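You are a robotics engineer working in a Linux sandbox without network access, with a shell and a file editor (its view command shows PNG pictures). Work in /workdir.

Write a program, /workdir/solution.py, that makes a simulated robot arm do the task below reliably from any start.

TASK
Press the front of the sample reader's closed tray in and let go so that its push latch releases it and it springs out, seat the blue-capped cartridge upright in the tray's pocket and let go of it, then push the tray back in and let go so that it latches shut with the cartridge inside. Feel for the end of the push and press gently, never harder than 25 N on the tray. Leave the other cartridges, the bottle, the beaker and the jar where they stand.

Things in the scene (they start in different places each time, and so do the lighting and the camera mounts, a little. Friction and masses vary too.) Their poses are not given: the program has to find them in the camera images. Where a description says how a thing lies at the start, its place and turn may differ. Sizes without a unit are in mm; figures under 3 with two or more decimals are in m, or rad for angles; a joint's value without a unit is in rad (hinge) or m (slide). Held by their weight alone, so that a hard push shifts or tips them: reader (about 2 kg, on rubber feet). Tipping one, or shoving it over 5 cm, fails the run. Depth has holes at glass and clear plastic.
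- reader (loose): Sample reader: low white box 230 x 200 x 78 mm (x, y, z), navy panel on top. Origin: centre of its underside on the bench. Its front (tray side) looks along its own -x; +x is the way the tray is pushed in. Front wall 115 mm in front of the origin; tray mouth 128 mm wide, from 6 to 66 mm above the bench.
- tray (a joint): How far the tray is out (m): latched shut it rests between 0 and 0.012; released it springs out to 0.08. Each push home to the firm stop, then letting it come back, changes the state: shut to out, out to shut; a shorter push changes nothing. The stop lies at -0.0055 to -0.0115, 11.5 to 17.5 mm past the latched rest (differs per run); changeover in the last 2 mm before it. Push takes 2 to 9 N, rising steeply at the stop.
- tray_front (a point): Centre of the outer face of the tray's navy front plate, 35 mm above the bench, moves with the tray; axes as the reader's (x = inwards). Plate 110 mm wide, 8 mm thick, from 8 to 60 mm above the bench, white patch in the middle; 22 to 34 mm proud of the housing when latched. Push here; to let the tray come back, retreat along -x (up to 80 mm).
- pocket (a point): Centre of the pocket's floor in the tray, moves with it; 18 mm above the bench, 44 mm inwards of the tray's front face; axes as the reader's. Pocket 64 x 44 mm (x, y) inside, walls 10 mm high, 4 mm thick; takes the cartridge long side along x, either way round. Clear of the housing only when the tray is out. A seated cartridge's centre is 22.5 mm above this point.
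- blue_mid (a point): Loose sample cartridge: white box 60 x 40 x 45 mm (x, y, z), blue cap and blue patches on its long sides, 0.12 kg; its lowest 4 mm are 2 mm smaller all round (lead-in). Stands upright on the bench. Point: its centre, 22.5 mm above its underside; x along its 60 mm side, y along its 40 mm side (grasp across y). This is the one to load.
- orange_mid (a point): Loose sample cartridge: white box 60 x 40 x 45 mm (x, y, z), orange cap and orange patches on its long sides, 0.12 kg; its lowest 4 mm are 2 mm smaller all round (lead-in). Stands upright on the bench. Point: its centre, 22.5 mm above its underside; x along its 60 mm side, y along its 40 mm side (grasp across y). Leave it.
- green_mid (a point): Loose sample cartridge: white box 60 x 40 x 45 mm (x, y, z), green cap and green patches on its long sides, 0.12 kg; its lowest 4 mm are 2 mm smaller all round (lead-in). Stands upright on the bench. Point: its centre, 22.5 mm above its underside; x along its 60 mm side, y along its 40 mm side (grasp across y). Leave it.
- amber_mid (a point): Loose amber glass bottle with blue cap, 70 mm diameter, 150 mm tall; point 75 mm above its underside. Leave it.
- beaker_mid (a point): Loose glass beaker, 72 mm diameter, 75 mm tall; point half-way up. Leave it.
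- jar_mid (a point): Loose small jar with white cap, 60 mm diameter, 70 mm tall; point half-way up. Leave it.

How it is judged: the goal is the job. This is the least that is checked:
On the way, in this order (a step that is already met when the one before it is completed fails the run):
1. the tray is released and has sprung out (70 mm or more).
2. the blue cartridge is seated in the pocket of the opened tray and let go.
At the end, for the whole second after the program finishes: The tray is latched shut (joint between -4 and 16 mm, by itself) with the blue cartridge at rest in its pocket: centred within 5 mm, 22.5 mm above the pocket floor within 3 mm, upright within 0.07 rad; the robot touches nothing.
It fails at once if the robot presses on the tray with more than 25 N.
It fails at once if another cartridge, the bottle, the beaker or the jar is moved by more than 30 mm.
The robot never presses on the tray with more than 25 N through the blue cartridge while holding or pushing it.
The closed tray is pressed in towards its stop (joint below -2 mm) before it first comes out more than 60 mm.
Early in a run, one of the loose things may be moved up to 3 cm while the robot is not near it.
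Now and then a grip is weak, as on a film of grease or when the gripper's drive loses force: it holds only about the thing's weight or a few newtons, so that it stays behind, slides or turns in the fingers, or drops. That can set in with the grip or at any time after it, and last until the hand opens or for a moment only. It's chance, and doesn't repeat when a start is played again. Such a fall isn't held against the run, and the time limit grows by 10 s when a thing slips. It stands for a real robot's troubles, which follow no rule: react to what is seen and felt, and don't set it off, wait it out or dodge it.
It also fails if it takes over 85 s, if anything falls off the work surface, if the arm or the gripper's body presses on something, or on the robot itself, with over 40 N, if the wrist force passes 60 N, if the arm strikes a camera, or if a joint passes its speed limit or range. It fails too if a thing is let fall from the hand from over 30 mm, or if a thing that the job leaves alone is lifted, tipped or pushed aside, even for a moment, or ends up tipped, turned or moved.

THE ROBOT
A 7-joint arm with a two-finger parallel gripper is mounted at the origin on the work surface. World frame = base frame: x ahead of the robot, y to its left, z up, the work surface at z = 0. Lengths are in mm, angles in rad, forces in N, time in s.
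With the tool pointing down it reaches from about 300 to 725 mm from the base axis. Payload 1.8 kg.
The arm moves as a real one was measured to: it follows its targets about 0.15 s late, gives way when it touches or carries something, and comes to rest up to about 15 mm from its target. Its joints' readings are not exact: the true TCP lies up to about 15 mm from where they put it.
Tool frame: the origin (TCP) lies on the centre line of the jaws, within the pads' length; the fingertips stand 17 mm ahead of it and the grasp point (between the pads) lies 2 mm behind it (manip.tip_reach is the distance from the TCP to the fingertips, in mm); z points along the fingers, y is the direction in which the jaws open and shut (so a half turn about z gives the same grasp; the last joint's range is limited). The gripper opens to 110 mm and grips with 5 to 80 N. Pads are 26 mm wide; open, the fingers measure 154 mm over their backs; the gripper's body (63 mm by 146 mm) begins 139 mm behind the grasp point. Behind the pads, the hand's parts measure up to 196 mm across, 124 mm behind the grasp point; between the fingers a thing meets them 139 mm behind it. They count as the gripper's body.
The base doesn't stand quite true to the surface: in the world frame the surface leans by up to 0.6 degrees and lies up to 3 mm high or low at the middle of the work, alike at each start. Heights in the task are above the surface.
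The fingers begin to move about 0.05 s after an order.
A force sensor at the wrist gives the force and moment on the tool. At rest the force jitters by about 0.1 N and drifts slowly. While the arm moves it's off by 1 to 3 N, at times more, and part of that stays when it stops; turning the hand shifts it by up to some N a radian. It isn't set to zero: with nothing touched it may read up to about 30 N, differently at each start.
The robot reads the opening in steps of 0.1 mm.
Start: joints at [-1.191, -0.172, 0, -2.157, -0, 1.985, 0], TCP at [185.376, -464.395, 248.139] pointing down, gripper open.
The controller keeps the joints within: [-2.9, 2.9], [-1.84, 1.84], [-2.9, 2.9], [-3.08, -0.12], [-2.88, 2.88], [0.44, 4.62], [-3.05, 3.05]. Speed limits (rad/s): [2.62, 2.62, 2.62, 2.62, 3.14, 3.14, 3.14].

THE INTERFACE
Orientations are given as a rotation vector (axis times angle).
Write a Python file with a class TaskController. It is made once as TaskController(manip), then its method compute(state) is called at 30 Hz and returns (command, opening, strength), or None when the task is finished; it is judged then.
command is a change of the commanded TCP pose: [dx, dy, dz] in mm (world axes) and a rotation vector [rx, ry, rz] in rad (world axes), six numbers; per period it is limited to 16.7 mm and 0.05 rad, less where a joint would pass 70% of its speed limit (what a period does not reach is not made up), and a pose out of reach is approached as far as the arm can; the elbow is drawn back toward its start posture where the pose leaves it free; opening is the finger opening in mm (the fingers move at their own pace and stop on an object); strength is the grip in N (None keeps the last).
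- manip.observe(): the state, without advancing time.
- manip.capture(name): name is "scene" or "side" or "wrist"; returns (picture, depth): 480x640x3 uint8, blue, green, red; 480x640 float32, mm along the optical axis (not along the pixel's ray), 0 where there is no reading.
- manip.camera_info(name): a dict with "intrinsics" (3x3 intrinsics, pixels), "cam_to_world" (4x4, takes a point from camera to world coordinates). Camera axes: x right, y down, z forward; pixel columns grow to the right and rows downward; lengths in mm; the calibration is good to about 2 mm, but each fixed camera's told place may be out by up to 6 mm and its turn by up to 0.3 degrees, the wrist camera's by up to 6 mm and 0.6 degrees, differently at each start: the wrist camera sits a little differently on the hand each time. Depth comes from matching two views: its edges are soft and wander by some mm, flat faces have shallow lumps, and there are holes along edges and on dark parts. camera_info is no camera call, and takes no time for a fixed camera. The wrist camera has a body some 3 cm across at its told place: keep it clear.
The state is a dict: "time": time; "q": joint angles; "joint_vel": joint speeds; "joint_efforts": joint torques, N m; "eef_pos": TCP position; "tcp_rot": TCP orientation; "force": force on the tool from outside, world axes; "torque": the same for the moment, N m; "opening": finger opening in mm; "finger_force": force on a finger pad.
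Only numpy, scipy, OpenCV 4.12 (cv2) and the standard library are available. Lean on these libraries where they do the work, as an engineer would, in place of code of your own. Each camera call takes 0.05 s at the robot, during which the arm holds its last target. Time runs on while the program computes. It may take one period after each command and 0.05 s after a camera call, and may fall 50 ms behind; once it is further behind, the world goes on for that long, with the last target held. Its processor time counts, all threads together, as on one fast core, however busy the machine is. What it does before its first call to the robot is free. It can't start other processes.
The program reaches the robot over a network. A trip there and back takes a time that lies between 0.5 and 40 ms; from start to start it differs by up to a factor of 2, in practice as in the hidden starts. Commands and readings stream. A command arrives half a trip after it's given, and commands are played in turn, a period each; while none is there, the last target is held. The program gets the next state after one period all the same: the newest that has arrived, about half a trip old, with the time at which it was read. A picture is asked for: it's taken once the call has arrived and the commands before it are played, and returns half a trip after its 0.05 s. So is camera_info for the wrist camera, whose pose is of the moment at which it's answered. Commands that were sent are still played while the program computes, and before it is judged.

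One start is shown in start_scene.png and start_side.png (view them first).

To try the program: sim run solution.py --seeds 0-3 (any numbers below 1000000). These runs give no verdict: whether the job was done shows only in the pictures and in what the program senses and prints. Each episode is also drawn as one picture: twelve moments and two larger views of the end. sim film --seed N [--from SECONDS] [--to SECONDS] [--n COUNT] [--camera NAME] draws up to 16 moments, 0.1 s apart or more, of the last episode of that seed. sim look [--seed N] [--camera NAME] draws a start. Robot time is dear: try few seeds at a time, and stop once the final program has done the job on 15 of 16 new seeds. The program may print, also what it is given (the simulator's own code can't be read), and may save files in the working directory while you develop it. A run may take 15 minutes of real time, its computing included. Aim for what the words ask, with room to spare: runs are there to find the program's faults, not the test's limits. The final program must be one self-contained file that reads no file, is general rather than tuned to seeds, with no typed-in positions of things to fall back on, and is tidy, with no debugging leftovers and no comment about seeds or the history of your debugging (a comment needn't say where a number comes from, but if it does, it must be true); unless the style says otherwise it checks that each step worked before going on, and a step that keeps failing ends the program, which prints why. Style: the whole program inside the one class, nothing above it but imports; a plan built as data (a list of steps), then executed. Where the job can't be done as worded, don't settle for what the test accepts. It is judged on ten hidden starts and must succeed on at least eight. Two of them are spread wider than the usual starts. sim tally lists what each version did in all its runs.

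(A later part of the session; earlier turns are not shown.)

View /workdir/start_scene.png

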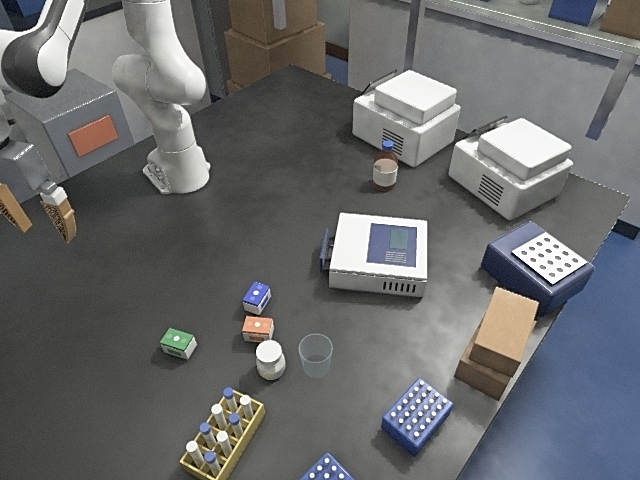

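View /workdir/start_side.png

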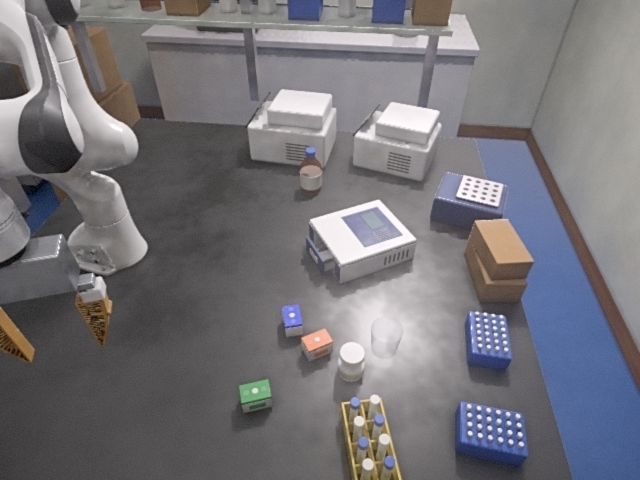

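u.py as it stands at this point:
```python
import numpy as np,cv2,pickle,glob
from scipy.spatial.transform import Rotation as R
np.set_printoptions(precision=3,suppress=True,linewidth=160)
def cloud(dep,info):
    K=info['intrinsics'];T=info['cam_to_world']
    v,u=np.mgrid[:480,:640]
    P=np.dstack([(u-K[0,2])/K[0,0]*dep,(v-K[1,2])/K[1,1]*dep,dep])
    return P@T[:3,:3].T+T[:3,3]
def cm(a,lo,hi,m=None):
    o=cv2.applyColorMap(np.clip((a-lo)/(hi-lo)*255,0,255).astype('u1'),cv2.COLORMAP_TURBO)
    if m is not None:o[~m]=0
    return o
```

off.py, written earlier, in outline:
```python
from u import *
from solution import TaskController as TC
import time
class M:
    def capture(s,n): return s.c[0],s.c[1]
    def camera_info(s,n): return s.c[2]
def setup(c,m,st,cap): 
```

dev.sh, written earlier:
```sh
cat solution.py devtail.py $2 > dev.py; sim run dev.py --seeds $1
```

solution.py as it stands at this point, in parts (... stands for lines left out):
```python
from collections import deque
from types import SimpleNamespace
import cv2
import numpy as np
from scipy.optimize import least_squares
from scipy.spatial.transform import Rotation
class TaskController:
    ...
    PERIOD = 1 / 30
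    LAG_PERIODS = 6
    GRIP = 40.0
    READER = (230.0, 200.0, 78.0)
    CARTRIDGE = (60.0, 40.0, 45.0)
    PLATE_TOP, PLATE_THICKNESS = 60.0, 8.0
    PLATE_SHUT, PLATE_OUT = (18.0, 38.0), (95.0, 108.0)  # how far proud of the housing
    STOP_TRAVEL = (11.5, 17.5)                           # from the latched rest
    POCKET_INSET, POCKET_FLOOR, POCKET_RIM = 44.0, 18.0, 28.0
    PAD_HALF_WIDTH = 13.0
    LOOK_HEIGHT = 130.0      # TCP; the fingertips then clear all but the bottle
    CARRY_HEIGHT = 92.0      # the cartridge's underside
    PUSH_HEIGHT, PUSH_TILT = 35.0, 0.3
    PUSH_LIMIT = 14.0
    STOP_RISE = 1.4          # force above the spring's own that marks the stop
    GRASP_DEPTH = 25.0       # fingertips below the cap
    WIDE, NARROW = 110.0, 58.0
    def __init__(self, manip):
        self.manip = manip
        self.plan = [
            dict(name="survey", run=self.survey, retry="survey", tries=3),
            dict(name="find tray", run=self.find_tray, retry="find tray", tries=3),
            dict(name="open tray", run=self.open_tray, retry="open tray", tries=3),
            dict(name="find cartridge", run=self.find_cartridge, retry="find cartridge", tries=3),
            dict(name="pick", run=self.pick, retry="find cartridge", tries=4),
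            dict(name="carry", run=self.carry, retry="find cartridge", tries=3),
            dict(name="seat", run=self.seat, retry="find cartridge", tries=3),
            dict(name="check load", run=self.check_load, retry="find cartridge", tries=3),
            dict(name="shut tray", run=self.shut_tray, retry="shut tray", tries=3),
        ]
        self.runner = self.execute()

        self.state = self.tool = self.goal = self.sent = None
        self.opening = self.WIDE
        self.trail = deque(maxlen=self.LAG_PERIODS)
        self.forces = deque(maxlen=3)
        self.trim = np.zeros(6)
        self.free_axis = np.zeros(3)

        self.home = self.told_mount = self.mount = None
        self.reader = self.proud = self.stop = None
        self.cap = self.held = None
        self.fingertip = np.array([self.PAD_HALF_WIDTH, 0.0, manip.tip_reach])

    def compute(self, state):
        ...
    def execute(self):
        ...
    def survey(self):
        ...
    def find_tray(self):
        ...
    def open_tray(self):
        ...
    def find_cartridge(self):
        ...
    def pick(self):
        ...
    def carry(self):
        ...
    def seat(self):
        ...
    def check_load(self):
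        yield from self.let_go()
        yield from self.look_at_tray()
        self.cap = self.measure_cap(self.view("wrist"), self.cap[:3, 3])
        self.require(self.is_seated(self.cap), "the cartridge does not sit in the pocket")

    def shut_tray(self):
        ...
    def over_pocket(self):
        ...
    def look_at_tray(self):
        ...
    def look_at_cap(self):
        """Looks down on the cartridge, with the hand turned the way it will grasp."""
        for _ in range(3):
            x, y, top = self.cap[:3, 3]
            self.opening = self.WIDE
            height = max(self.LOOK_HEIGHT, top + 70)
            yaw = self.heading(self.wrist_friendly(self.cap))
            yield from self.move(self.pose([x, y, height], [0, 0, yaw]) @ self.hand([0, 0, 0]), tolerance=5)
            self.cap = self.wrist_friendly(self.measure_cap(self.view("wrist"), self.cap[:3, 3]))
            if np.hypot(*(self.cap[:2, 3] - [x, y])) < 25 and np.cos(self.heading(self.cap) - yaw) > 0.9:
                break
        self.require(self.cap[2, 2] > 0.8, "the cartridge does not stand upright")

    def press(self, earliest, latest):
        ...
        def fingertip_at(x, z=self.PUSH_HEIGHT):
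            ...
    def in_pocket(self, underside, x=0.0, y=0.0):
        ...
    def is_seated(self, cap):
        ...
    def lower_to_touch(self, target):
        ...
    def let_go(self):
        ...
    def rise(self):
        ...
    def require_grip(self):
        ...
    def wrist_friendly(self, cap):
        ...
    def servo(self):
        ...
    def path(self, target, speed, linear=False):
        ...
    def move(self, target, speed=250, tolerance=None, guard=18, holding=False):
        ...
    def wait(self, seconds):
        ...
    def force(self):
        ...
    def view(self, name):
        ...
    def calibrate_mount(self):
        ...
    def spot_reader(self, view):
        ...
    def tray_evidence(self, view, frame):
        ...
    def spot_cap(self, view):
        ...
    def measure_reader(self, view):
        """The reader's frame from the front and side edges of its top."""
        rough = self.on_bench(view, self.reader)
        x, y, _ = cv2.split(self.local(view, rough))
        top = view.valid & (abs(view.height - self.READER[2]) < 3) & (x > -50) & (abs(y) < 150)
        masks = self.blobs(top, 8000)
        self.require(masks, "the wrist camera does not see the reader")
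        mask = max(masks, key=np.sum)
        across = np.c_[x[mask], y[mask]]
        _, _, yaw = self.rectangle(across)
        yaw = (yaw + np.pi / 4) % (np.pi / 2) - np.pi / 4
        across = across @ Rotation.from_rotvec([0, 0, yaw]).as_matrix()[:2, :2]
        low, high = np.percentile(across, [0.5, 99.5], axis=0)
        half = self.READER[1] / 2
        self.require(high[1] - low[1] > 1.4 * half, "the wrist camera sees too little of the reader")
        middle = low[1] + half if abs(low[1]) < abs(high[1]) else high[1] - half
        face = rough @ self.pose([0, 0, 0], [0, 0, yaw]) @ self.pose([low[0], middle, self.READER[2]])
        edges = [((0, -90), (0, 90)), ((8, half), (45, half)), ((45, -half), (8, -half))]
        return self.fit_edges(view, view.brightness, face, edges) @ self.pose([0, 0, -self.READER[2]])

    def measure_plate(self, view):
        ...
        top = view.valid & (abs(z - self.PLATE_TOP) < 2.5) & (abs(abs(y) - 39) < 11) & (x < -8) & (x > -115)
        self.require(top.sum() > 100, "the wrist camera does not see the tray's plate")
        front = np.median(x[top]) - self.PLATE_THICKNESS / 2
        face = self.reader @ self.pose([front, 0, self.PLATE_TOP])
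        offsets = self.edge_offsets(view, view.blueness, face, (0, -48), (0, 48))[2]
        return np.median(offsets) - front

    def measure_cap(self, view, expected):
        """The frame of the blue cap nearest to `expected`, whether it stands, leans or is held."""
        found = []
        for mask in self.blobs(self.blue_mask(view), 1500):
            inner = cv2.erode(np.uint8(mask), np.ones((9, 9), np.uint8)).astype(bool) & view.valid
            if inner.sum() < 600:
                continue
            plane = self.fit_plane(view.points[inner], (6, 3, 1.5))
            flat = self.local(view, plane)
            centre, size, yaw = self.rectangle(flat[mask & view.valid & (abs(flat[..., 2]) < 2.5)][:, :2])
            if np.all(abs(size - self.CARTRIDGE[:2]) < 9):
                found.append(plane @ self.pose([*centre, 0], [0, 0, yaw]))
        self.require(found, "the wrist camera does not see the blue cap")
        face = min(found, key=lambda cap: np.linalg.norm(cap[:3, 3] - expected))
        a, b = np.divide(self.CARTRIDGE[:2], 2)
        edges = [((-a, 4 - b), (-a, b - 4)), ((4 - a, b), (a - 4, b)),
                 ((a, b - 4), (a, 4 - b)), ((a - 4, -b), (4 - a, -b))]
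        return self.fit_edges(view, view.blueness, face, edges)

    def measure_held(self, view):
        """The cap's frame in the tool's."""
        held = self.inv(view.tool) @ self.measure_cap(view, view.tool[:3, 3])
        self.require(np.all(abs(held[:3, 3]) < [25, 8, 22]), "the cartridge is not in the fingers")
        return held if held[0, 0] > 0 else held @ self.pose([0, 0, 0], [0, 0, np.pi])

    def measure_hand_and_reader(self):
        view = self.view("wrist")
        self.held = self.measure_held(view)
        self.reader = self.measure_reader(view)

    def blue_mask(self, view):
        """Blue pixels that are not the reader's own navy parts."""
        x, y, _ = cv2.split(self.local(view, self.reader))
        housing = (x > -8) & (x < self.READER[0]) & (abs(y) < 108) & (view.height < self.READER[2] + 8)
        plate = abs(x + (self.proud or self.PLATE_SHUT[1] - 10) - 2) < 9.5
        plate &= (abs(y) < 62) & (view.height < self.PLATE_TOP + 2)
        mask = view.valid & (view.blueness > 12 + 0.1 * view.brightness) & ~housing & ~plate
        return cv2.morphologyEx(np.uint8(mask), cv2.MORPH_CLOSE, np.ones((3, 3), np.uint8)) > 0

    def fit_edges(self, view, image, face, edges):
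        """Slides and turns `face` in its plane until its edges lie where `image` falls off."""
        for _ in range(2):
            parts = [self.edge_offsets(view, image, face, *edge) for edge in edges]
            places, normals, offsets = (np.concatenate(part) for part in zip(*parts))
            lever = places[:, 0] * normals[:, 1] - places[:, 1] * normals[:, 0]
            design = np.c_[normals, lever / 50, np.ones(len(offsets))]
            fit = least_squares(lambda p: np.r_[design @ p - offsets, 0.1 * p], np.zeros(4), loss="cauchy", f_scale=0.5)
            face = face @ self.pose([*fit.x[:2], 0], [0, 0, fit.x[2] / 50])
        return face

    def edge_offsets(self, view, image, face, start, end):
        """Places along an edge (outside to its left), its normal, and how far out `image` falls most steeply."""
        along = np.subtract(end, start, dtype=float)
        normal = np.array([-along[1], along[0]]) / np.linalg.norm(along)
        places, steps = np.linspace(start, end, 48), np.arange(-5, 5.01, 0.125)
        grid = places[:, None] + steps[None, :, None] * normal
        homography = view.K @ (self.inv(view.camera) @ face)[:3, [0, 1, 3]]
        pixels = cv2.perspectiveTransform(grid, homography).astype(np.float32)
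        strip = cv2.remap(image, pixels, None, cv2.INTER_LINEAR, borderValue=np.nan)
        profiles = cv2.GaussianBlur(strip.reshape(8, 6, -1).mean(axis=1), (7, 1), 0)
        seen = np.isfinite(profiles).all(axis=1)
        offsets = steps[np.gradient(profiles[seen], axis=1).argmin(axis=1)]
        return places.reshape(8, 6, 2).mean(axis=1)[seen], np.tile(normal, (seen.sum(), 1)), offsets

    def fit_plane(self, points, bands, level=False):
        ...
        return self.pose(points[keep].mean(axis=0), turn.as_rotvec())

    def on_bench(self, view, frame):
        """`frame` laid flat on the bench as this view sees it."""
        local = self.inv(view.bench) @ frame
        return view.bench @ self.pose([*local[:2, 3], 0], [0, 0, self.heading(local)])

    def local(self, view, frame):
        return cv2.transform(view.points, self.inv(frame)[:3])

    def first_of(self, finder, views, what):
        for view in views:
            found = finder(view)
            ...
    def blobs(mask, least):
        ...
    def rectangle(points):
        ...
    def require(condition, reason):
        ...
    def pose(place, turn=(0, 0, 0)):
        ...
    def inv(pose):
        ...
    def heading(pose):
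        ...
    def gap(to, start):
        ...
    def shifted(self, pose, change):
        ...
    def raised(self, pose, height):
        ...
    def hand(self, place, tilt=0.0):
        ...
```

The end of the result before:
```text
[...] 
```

```bash
cd /workdir; cat > fr.py <<'E'
from u import *
DH=[(0,333,0),(0,0,-1),(0,316,1),(82.5,0,1),(-82.5,384,-1),(0,0,1),(88,0,1)]
def fk(q):
    T=np.eye(4);F=[]
    for (a,d,al),t in zip(DH,q):
        A=np.eye(4);A[:3,:3]=R.from_euler('XZ',[al*np.pi/2,t]).as_matrix();A[:3,3]=[a,-d*np.sin(al*np.pi/2),d*np.cos(al*np.pi/2)];T=T@A;F.append(T)
    return F
def jac(q,p): return np.array([np.r_[np.cross(T[:3,2],p-T[:3,3]),T[:3,2]] for T in fk(q)]).T
if __name__=='__main__':
  log,caps=pickle.load(open('d/r213446737.pkl','rb'))
  for l in log[::400]: T=fk(l['q'])[-1];print(T[:3,:3].T@(l['eef_pos']-T[:3,3]))
  E=[];V=[]
  for l,n in zip(log[:-1],log[1:]):
    J=jac(l['q'],l['eef_pos']);e=np.r_[l['sent'][:3,3]-l['eef_pos'],(R.from_matrix(l['sent'][:3,:3])*R.from_rotvec(l['tcp_rot']).inv()).as_rotvec()]
    if l['tag'] in('open tray','shut tray') and l['free'].any():continue
    E.append(np.linalg.pinv(J)@e);V.append((n['q']-l['q'])/(n['time']-l['time']))
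  E=np.array(E)*1000;V=np.array(V)*1000
  b=[-400,-150,-60,-25,-8,-2,2,8,25,60,150,400]
  for j in range(7):
    print(j+1,' '.join(f"{np.median(E[k,j]-.17*V[k,j]):6.1f}±{np.std(E[k,j]-.17*V[k,j]):<4.1f}" if (k:=(V[:,j]>lo)&(V[:,j]<hi)).sum()>4 else '     -     ' for lo,hi in zip(b,b[1:])))
E
python3 fr.py; sh dev.sh 1 | tail -40
```

```text
[  0.   -0.  331.3]
[  0.   -0.  331.3]
[  0.   -0.  331.3]
[  0.   -0.  331.3]
1  -29.4±24.0  -15.0±36.5   -7.7±20.9   -5.5±21.6  -17.1±19.8    0.1±9.4     0.9±4.5     1.5±4.2    -6.0±7.7   -10.3±12.8   -6.9±17.1
2  -39.8±35.6  -22.8±31.3  -23.3±23.0  -25.1±20.9  -19.5±16.4   -6.3±16.8   10.6±14.9   15.0±18.0   14.7±16.7    9.2±27.2    6.6±39.7
3    6.8±16.7    9.3±10.3    6.8±5.3     0.5±3.5     1.0±2.1     2.6±8.4     5.0±10.1    6.8±20.8    6.7±19.2    5.8±24.1    4.6±31.0
4  -32.1±34.4  -14.1±32.0  -21.6±25.4  -15.5±19.5  -10.4±17.5    2.0±14.7   19.6±13.6   14.7±14.2    7.5±24.2   -1.5±26.5   17.8±29.1
5  -30.9±39.1  -34.7±23.9  -21.5±18.3  -23.8±13.4  -24.3±4.2    -9.4±18.3   20.4±7.7    22.8±18.6   20.4±10.7   21.2±19.2   28.4±16.0
6  -33.9±27.0  -29.7±18.7  -25.2±16.0  -28.2±8.1   -29.0±18.7    0.7±21.5   30.9±16.7   31.3±21.6   28.7±19.3   31.9±30.2   35.3±29.4
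7  -37.5±22.7  -22.7±21.7  -14.9±14.5  -20.2±12.3  -23.0±16.3    5.8±18.5   25.8±17.4   25.3±13.5   27.8±9.4    39.5±25.3   39.1±44.2
seed 1: ran (67.65 s, 0.14 s of it while the program computed)
  peaks (forces smoothed over 0.04 s; joint_speed as a share of its limit): {'wrist_N': 12.38, 'joint_speed': 0.61}
  printed:
    mount [2.8 3.7 2.6]
      [survey 0.0-0.1]
    reader [632.3   6.7   6.6  -3.    0.5  97.5] proud 32.9
      [find tray 0.1-3.3]
    press -24.4 -12.4 stop -13.8
    reader [628.3   5.9   7.3  -3.    0.2  97.4] proud 99.9
      [open tray 3.3-13.6]
      [find cartridge 13.6-17.3]
      [pick 17.3-22.6]
    held [ 0.9 -0.3  8.3 -0.3  0.2  1.2] dreader [-1.8 -1.4 -0.1  0.1  0.2 -0.1] inpocket [ 4.3  3.6 73.3 -0.1 -1.   0.2]
      [carry 22.6-25.6]
    held [ 0.7 -0.1  8.3 -0.1  0.2  0.8] dreader [ 7.6  7.9 -0.  -0.  -0.3  0.1] inpocket [-8.2 -6.3 17.6  0.3  0.3 -0.5]
    held [ 0.7  0.   8.3 -0.   0.3  0.6] dreader [-4.8 -5.9  0.2  0.  -0.1  0.1] inpocket [ 3.2  8.2  9.9 -0.2 -0.  -0.3]
    seated False [ 3.2  8.2  9.9 -0.2 -0.  -0.3]
    held [ 0.7 -0.1  8.3  0.2  0.   0.9] dreader [4.6 5.6 0.2 0.  0.1 0.1] inpocket [-5.4 -5.1 16.4  0.1 -0.3  0.3]
    held [ 0.7  0.   8.3  0.  -0.1  0.6] dreader [-4.9 -5.3 -0.2 -0.1 -0.1 -0.1] inpocket [ 3.9  8.   9.9  0.4  0.  -0.6]
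    seated False [ 3.9  8.   9.9  0.4  0.  -0.6]
    held [ 0.8  0.   8.3 -0.1 -0.1  0.5] dreader [-0.1 -0.1  0.2  0.1  0.1 -0. ] inpocket [ 2.2 -0.  16.5 -0.4 -0.1  0.2]
    40.0 s: 'seat' failed: the wrist camera does not see the blue cap
    45.0 s: 'find cartridge' failed: the fixed cameras do not see an upright blue cartridge
    55.7 s: 'find cartridge' failed: the wrist camera does not see the blue cap
    66.1 s: 'find cartridge' failed: the wrist camera does not see the blue cap
    Giving up: 'find cartridge' keeps failing: the wrist camera does not see the blue cap
    d/r213721922
seed 1 drawn, picture: /workdir/pics/film_8_1.png
1 run
```

```bash
cd /workdir; cat >> u.py <<'E'
def load(n):
    log,_=pickle.load(open(f'd/{n}.pkl','rb'));caps=[]
    for f in sorted(glob.glob(f'd/{n}_*.cap')):caps+=pickle.load(open(f,'rb'))
    return log,caps
def grid(ims,w=3):
    ims=ims+[ims[0]*0]*(-len(ims)%w);return np.vstack([np.hstack(ims[i:i+w]) for i in range(0,len(ims),w)])
E
cat > a2.py <<'E'
from off import *
log,caps=load('r213721922');m=M();c=TC(m);setup(c,m,caps[0][5],caps[0][2:5]);c.calibrate_mount()
ims=[]
for i,(tag,n,im,d,info,st) in enumerate(caps):
    print(i,tag,n,round(st['time'],1),st['q'])
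    if tag in('carry','seat'):
        c.reader=[l for l in log if l['time']<=st['time']][-2]['reader']
        m.c=im,d,info;v=c.view(n);r=c.measure_reader(v);im=im.copy();print('    ',pp(r),pp(v.tool))
        P=np.array([[60,100,78],[0,100,78],[0,-100,78],[60,-100,78.]])@r[:3,:3].T+r[:3,3];I=np.linalg.inv(v.camera);U=(P@I[:3,:3].T+I[:3,3])@v.K.T
        cv2.polylines(im,[(U[:,:2]/U[:,2:]).round().astype('i4')],False,(0,0,255));ims.append(im)
cv2.imwrite('m.png',grid(ims[:6]+ims[-1:]+[cm(v.blueness,-30,150),cm(v.height,0,100,v.valid)]))
E
python3 a2.py
```

View /workdir/m.png

```text
0 survey wrist 0.1 [-1.191 -0.173  0.    -2.159  0.     1.985 -0.   ]
1 survey scene 0.1 [-1.191 -0.173  0.    -2.159  0.     1.985 -0.   ]
2 survey side 0.1 [-1.191 -0.173  0.    -2.159  0.     1.985 -0.   ]
3 find tray wrist 3.3 [-0.342  0.214  0.3   -2.012 -0.077  2.226 -0.989]
4 open tray wrist 13.6 [-0.143  0.216  0.093 -1.983 -0.058  2.211 -0.988]
5 find cartridge wrist 15.9 [-0.456  0.069 -0.155 -2.193  0.017  2.263 -1.023]
6 find cartridge wrist 17.3 [-0.551  0.112 -0.113 -2.143  0.022  2.267 -1.283]
7 pick wrist 21.9 [-0.615  0.232 -0.042 -2.235 -0.     2.494 -1.249]
8 pick wrist 22.6 [-0.618  0.2   -0.039 -2.204 -0.     2.428 -1.249]
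9 carry wrist 25.6 [-0.249  0.192  0.202 -2.025 -0.06   2.239 -0.978]
     [628.483   3.579   7.286  -0.03    0.005   0.973] [593.596 -36.921 135.438   3.115  -0.004   0.961]
10 seat wrist 28.9 [-0.135  0.276  0.074 -2.059 -0.05   2.354 -0.991]
     [626.236  14.32    6.97   -0.03    0.001   0.974] [593.191 -41.448  79.515   3.116   0.002   0.962]
11 seat wrist 31.6 [-0.083  0.273  0.036 -2.088 -0.036  2.389 -0.988]
     [628.399   7.095   7.316  -0.03    0.001   0.975] [590.133 -31.342  71.684   3.11   -0.003   0.966]
12 seat wrist 32.9 [-0.081  0.274  0.022 -2.065 -0.028  2.365 -1.009]
     [626.358  14.056   7.349  -0.029   0.001   0.976] [594.068 -38.778  78.998   3.112  -0.002   0.97 ]
13 seat wrist 36.0 [-0.06   0.278  0.014 -2.079 -0.027  2.379 -0.991]
     [628.028   6.99    7.343  -0.03    0.      0.975] [590.446 -31.084  71.609   3.114   0.001   0.963]
14 seat wrist 37.5 [-0.059  0.278  0.004 -2.058 -0.027  2.364 -1.007]
     [628.073   6.886   7.534  -0.029   0.001   0.974] [595.727 -37.003  79.001   3.11    0.002   0.971]
15 seat wrist 40.0 [-0.059  0.306  0.004 -2.05  -0.027  2.369 -1.007]
     [630.201   6.936   5.536  -0.03   -0.      0.975] [595.841 -37.298  64.133   3.12    0.007   0.971]
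16 find cartridge wrist 42.3 [-0.061  0.204  0.001 -1.968  0.001  2.159 -1.039]
17 find cartridge scene 45.0 [-0.836 -0.185 -0.338 -2.167 -0.062  1.997  0.033]
18 find cartridge side 45.0 [-0.836 -0.185 -0.338 -2.167 -0.062  1.997  0.033]
19 find cartridge wrist 48.2 [-0.242  0.212  0.19  -1.965 -0.045  2.176 -1.017]
20 find cartridge scene 50.9 [-0.897 -0.191 -0.275 -2.179 -0.076  2.02   0.03 ]
21 find cartridge side 50.9 [-0.897 -0.191 -0.275 -2.179 -0.076  2.02   0.03 ]
22 find cartridge wrist 55.7 [-0.478  1.136  0.055 -0.489 -0.027  1.699 -1.675]
23 find cartridge wrist 58.0 [-0.482  1.107  0.055 -0.535 -0.017  1.702 -1.68 ]
24 find cartridge scene 61.3 [-1.155 -0.457 -0.262 -2.425 -0.324  1.961  0.056]
25 find cartridge side 61.3 [-1.155 -0.457 -0.262 -2.425 -0.324  1.961  0.056]
26 find cartridge wrist 66.1 [-0.496  0.949  0.076 -0.824 -0.044  1.859 -1.726]
```

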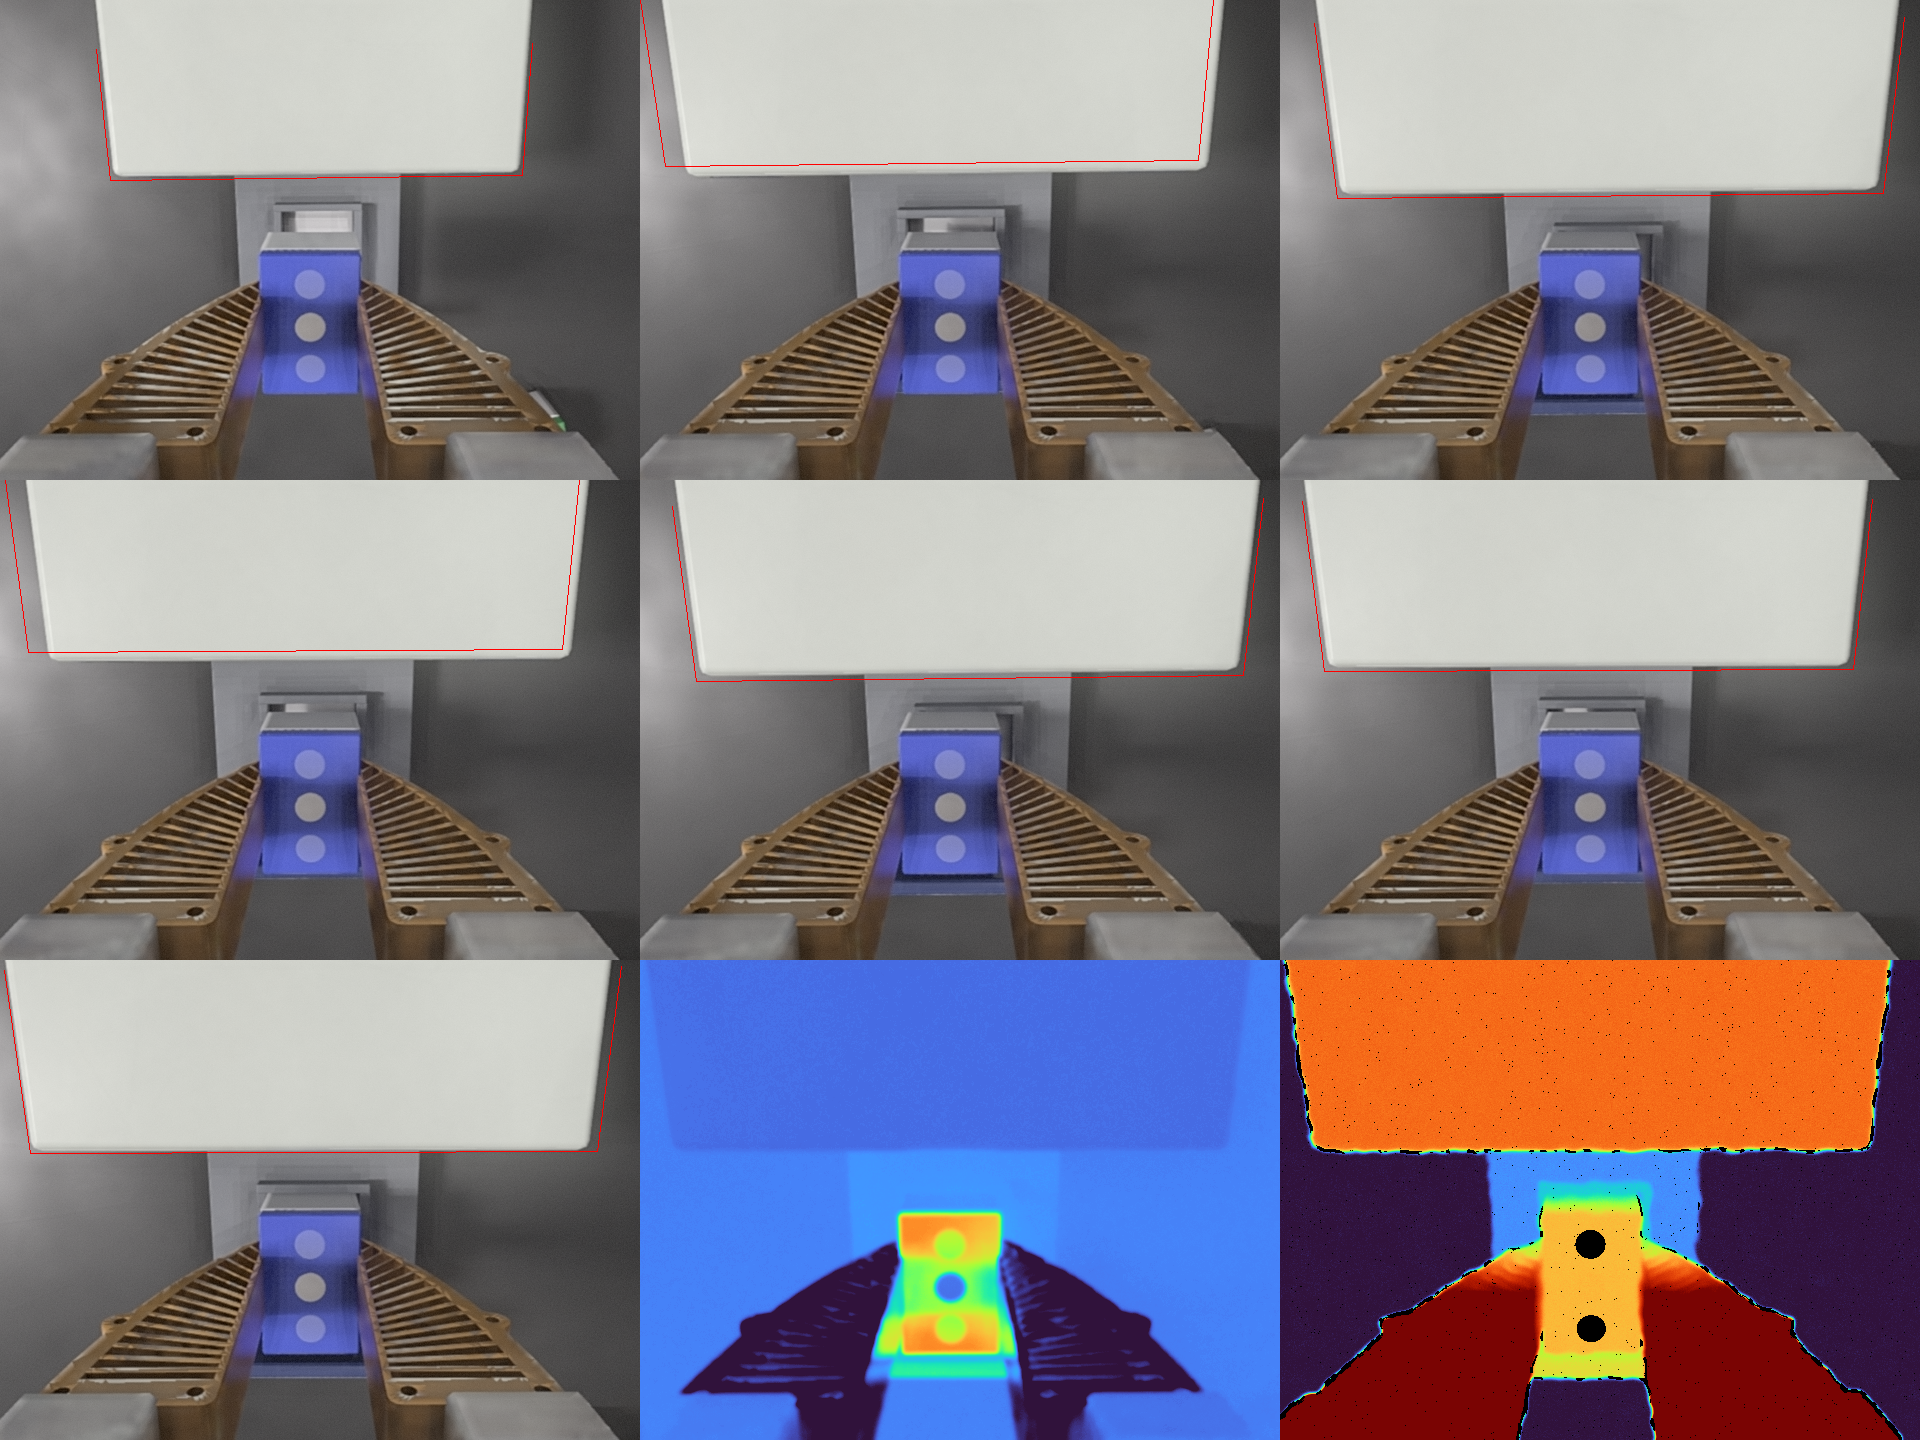

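```bash
cd /workdir; cat > a3.py <<'E'
from off import *
log,caps=load('r213721922');m=M();c=TC(m);setup(c,m,caps[0][5],caps[0][2:5]);c.calibrate_mount()
f=c.fit_edges
def g(view,image,face,edges):
    print(pp(face))
    for e in edges: print(c.edge_offsets(view,image,face,*e)[2])
    return f(view,image,face,edges)
c.fit_edges=g
for i in (3,9,10,11,12):
    tag,n,im,d,info,st=caps[i]
    c.reader=[l for l in log if l['time']<=st['time']][-2]['reader']
    m.c=im,d,info;v=c.view(n);r=c.measure_reader(v)
E
python3 a3.py
```

```text
[631.457   7.71   84.608  -0.03    0.005   0.982]
[2.25  2.25  2.    1.5   1.    1.375 1.375 1.375]
[2.75  2.75  2.75  2.75  2.625 2.625 2.625 2.625]
[ 1.     2.25  -1.25   3.375  2.875 -1.125  2.75  -2.875]
[632.047   5.757  85.355  -0.03    0.004   0.969]
[1.5   1.625 1.625 1.625 1.625 1.875 2.125 2.125]
[2.375 2.375 2.375 2.375 2.5   2.5   2.5   2.5  ]
[-4.75 -4.75 -4.75 -4.75 -4.75 -4.75 -4.75 -4.75]
[624.15   12.819  84.983  -0.03    0.001   0.969]
[0.75  0.875 0.875 1.125 1.125 1.5   1.625 1.625]
[-2.875 -3.875  5.     3.375  3.75   3.75 ]
[2.    2.    2.    2.    2.125 2.125 2.125 2.25 ]
[631.061   8.64   85.388  -0.03    0.      0.969]
[0.75  0.875 1.    0.875 1.125 1.375 1.5   1.625]
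[2.125 2.125 2.125 2.25  2.25  2.25  2.25  2.375]
[-2.625  1.125 -2.75   0.875]
[624.456  13.002  85.356  -0.029   0.001   0.972]
[1.    1.125 1.    1.25  1.25  1.5   1.625 1.5  ]
[-2.25  -3.25  -3.5    3.375  4.625  4.5    2.125  4.625]
[1.75  1.875 1.875 1.875 1.875 1.875 1.875 2.   ]
```

```bash
cd /workdir; cat > ed.py <<'E'
import re
def sub(s,a,b):
    assert s.count(a)==1,(s.count(a),a); return s.replace(a,b)
def meth(s,name,new):
    m=re.search(r'    def '+name+r'\(.*?(?=\n    (?:def |@|# ---)|\Z)',s,re.S); assert m,name
    return s[:m.start()]+new.strip('\n')+'\n'+s[m.end():] if new.strip() else s[:m.start()]+s[m.end()+1:]
E
python3 - <<'E'
from ed import *
s=open('solution.py').read()
s=sub(s,'''        half = self.READER[1] / 2
        self.require(high[1] - low[1] > 1.4 * half, "the wrist camera sees too little of the reader")
        middle = low[1] + half if abs(low[1]) < abs(high[1]) else high[1] - half
        face = rough @ self.pose([0, 0, 0], [0, 0, yaw]) @ self.pose([low[0], middle, self.READER[2]])
''','''        half = self.READER[1] / 2 - 2
        self.require(high[1] - low[1] > 1.4 * half, "the wrist camera sees too little of the reader")
        front = [low[0] - 1, (low[1] + high[1]) / 2, self.READER[2]]
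        face = rough @ self.pose([0, 0, 0], [0, 0, yaw]) @ self.pose(front)
''')
s=sub(s,"design = np.c_[normals, lever / 50, np.ones(len(offsets))]","design = np.c_[normals, lever / 50, abs(normals[:, 1])]")
s=sub(s,'''"""Slides and turns `face` in its plane until its edges lie where `image` falls off."""''','''"""Slides and turns `face` in its plane until its edges lie where `image` falls off; its width is left free."""''')
s=meth(s,'measure_cap','''
    def measure_cap(self, view, expected):
        """The frame of the blue cap nearest to `expected`, whether it stands, leans or is held."""
        found = []
        for mask in self.blobs(self.blue_mask(view), 1500):
            core = mask & view.valid & (view.blueness > 0.6 * np.percentile(view.blueness[mask], 90))
            core = cv2.erode(np.uint8(core), np.ones((3, 3), np.uint8)) > 0
            if core.sum() > 500:
                found.append(self.match_cap(view, self.fit_plane(view.points[core], (8, 4, 2, 1.5))))
        found = [face for face in found if face is not None]
        self.require(found, "the wrist camera does not see the blue cap")
        face = min(found, key=lambda cap: np.linalg.norm(cap[:3, 3] - expected))
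        a, b = np.divide(self.CARTRIDGE[:2], 2)
        edges = [((-a, 4 - b), (-a, b - 4)), ((4 - a, b), (a - 4, b)),
                 ((a, b - 4), (a, 4 - b)), ((a - 4, -b), (4 - a, -b))]
        return self.fit_edges(view, view.blueness, face, edges)

    def match_cap(self, view, plane):
        """Where on `plane` a cap-sized box holds the most blue, or None if what is there is no cap."""
        off_plane = view.valid & (abs(self.local(view, plane)[..., 2]) > 4)
        blue = np.where(off_plane, 0, view.blueness.clip(0))
        length, width = (int(side) + 1 for side in self.CARTRIDGE[:2])
        best = None
        for yaw in np.radians(np.arange(0, 180, 4)):
            corner = plane @ self.pose([0, 0, 0], [0, 0, yaw]) @ self.pose([-60, -60, 0])
            patch = cv2.warpPerspective(blue, self.homography(view, corner), (121, 121),
                                        flags=cv2.INTER_LINEAR | cv2.WARP_INVERSE_MAP)
            _, score, _, (x, y) = cv2.minMaxLoc(cv2.blur(patch, (length, width), borderType=cv2.BORDER_CONSTANT))
            if best is None or score > best[0]:
                best = score, patch, x, y, corner
        score, patch, x, y, corner = best
        filled = cv2.getRectSubPix(patch, (length, width), (x, y)) > 0.3 * score
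        wider = cv2.getRectSubPix(patch, (length + 20, width + 20), (x, y))
        is_cap = filled.mean() > 0.8 and wider.sum() < 1.3 * score * length * width
        return corner @ self.pose([x, y, 0]) if is_cap else None
''')
s=sub(s,'''        homography = view.K @ (self.inv(view.camera) @ face)[:3, [0, 1, 3]]
        pixels = cv2.perspectiveTransform(grid, homography).astype(np.float32)''','''        pixels = cv2.perspectiveTransform(grid, self.homography(view, face)).astype(np.float32)''')
s=sub(s,'''    def local(self, view, frame):''','''    def homography(self, view, face):
        """From x, y on `face` to pixels."""
        return view.K @ (self.inv(view.camera) @ face)[:3, [0, 1, 3]]

    def local(self, view, frame):''')
open('solution.py','w').write(s)
E
cat > a4.py <<'E'
from off import *
import sys
for name in sys.argv[1:]:
  log,caps=load(name) if glob.glob(f'd/{name}_*') else pickle.load(open(f'd/{name}.pkl','rb'))
  m=M();c=TC(m);setup(c,m,caps[0][5],caps[0][2:5]);c.calibrate_mount()
  for i,(tag,n,im,d,info,st) in enumerate(caps):
    if n!='wrist' or i==0: continue
    c.reader=[l for l in log if l['time']<=st['time']][-2]['reader']
    m.c=im,d,info;v=c.view(n);o=[]
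    try:
      if tag not in('find cartridge','pick'):
        c.reader=r=c.measure_reader(v);o+=[pp(r),[round(float(np.median(c.edge_offsets(v,v.brightness,r@c.pose([0,0,78]),*e)[2])),1) for e in[((8,98),(45,98)),((45,-98),(8,-98))]]]
        if 'tray' in tag or 'load' in tag:
            c.proud=c.measure_plate(v);o+=[round(c.proud,1)]
            if tag=='open tray':
              x,y,z=cv2.split(c.local(v,c.reader));x=x-(44-c.proud);k=v.valid&(z>23)&(z<31)
              o+=['patch',[float(np.median(c.edge_offsets(v,v.brightness,c.reader@c.pose([44-c.proud,0,18]),*e)[2])) for e in [((-30,-15),(-30,15)),((30,15),(30,-15)),((-25,20),(25,20)),((25,-20),(-25,-20))]]]
      if 'tray' not in tag:
        t=time.time();cap=c.measure_cap(v,v.tool[:3,3]);o+=['cap',pp(c.hand([0,0,0])@np.linalg.inv(v.tool)@cap) if tag!='check load' else pp(np.linalg.inv(c.reader)@cap),round(time.time()-t,3)]
    except RuntimeError as e:o+=[e]
    print(i,tag,*o)
E
python3 a4.py r213721922 r213446737
```

```text
3 find tray [628.411   7.193   6.516  -0.03    0.005   0.975] [0.2, 0.2] 31.2
4 open tray [629.278   7.293   7.298  -0.03    0.002   0.974] [0.2, 0.2] 101.6 patch [2.375, 3.25, 1.0625, 0.625]
5 find cartridge cap [-17.979 -26.356 -77.418  -0.024   0.008   0.192] 0.025
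6 find cartridge cap [ -3.303   4.93  -76.259  -0.021   0.009  -0.013] 0.026
7 pick cap [ 0.921 -0.265  8.224 -0.002 -0.     0.021] 0.025
8 pick cap [ 1.006  0.104  8.279 -0.004  0.001  0.004] 0.023
9 carry [629.472   4.941   7.28   -0.03    0.005   0.972] [0.4, 0.2] cap [ 0.851 -0.072  8.226 -0.005  0.     0.008] 0.022
10 seat [628.845   8.063   7.146  -0.03    0.002   0.975] [0.0, 0.0] cap [ 0.697 -0.138  8.231 -0.002  0.     0.009] 0.024
11 seat [628.928   8.652   7.302  -0.03    0.001   0.975] [0.0, 0.0] cap [ 0.676 -0.084  8.278 -0.002  0.002  0.008] 0.023
12 seat [628.866   8.357   7.509  -0.029   0.001   0.976] [0.0, 0.0] cap [ 0.689 -0.047  8.243 -0.001 -0.     0.006] 0.022
13 seat [629.153   8.681   7.342  -0.03    0.      0.975] [0.0, 0.0] cap [ 0.649  0.099  8.271 -0.001 -0.002  0.002] 0.026
14 seat [628.796   8.434   7.524  -0.029   0.001   0.974] [0.0, 0.0] cap [ 0.745  0.199  8.26  -0.002 -0.001  0.004] 0.021
15 seat [629.454   8.294   5.494  -0.03   -0.      0.975] [0.0, 0.0] cap [ 0.624 -0.104  8.266 -0.003  0.001  0.008] 0.021
16 find cartridge the wrist camera does not see the blue cap
19 find cartridge the wrist camera does not see the blue cap
22 find cartridge the wrist camera does not see the blue cap
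23 find cartridge the wrist camera does not see the blue cap
26 find cartridge the wrist camera does not see the blue cap
3 find tray [574.266  45.084   7.845  -0.018  -0.015   0.508] [0.4, 0.4] 26.8
4 open tray [580.987  48.55    8.329  -0.019  -0.018   0.508] [0.5, 0.4] 101.4 patch [2.0, 3.625, 0.9375, 0.8125]
5 find cartridge cap [ 21.832   4.642 -74.138  -0.012  -0.031   0.014] 0.022
6 pick cap [-0.148 -0.508  7.897  0.    -0.003  0.008] 0.025
7 pick cap [-0.063 -0.403  7.917 -0.002 -0.001  0.01 ] 0.027
8 carry [582.315  48.442   8.837  -0.022  -0.024   0.517] [0.4, 0.4] cap [-0.157 -0.573  7.863 -0.003 -0.001 -0.001] 0.025
9 seat [579.664  49.033   8.009  -0.017  -0.016   0.508] [0.1, 0.1] cap [-0.256 -0.465  7.892 -0.001 -0.001  0.001] 0.022
10 seat [580.442  49.211   6.332  -0.017  -0.017   0.508] [0.1, 0.1] cap [-0.2   -0.311  7.946  0.001  0.009  0.003] 0.021
11 seat [579.536  49.275   7.977  -0.017  -0.015   0.508] [0.1, 0.1] cap [-0.173 -0.5    7.93   0.001  0.01   0.004] 0.025
12 seat [579.948  49.247   7.955  -0.017  -0.017   0.509] [0.1, 0.1] cap [-0.209 -0.426  7.967  0.003  0.013  0.005] 0.021
13 seat [579.469  49.225   8.005  -0.017  -0.016   0.508] [0.1, 0.1] cap [-0.175 -0.652  7.937  0.002  0.01  -0.   ] 0.024
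14 seat [579.778  49.232   7.957  -0.017  -0.016   0.509] [0.0, 0.1] cap [-0.367 -0.362  7.939  0.003  0.006  0.001] 0.022
15 check load [579.716  48.709   8.249  -0.017  -0.016   0.507] [0.5, 0.4] 101.3 cap [-56.114   0.282  62.996  -0.002   0.001  -0.   ] 0.02
16 check load [579.732  48.738   8.209  -0.017  -0.016   0.507] [0.4, 0.5] 101.4 cap [-56.153   0.253  63.039  -0.002   0.004   0.002] 0.019
17 shut tray [590.718  52.248   8.491  -0.019  -0.018   0.513] [0.4, 0.4] 26.7
```

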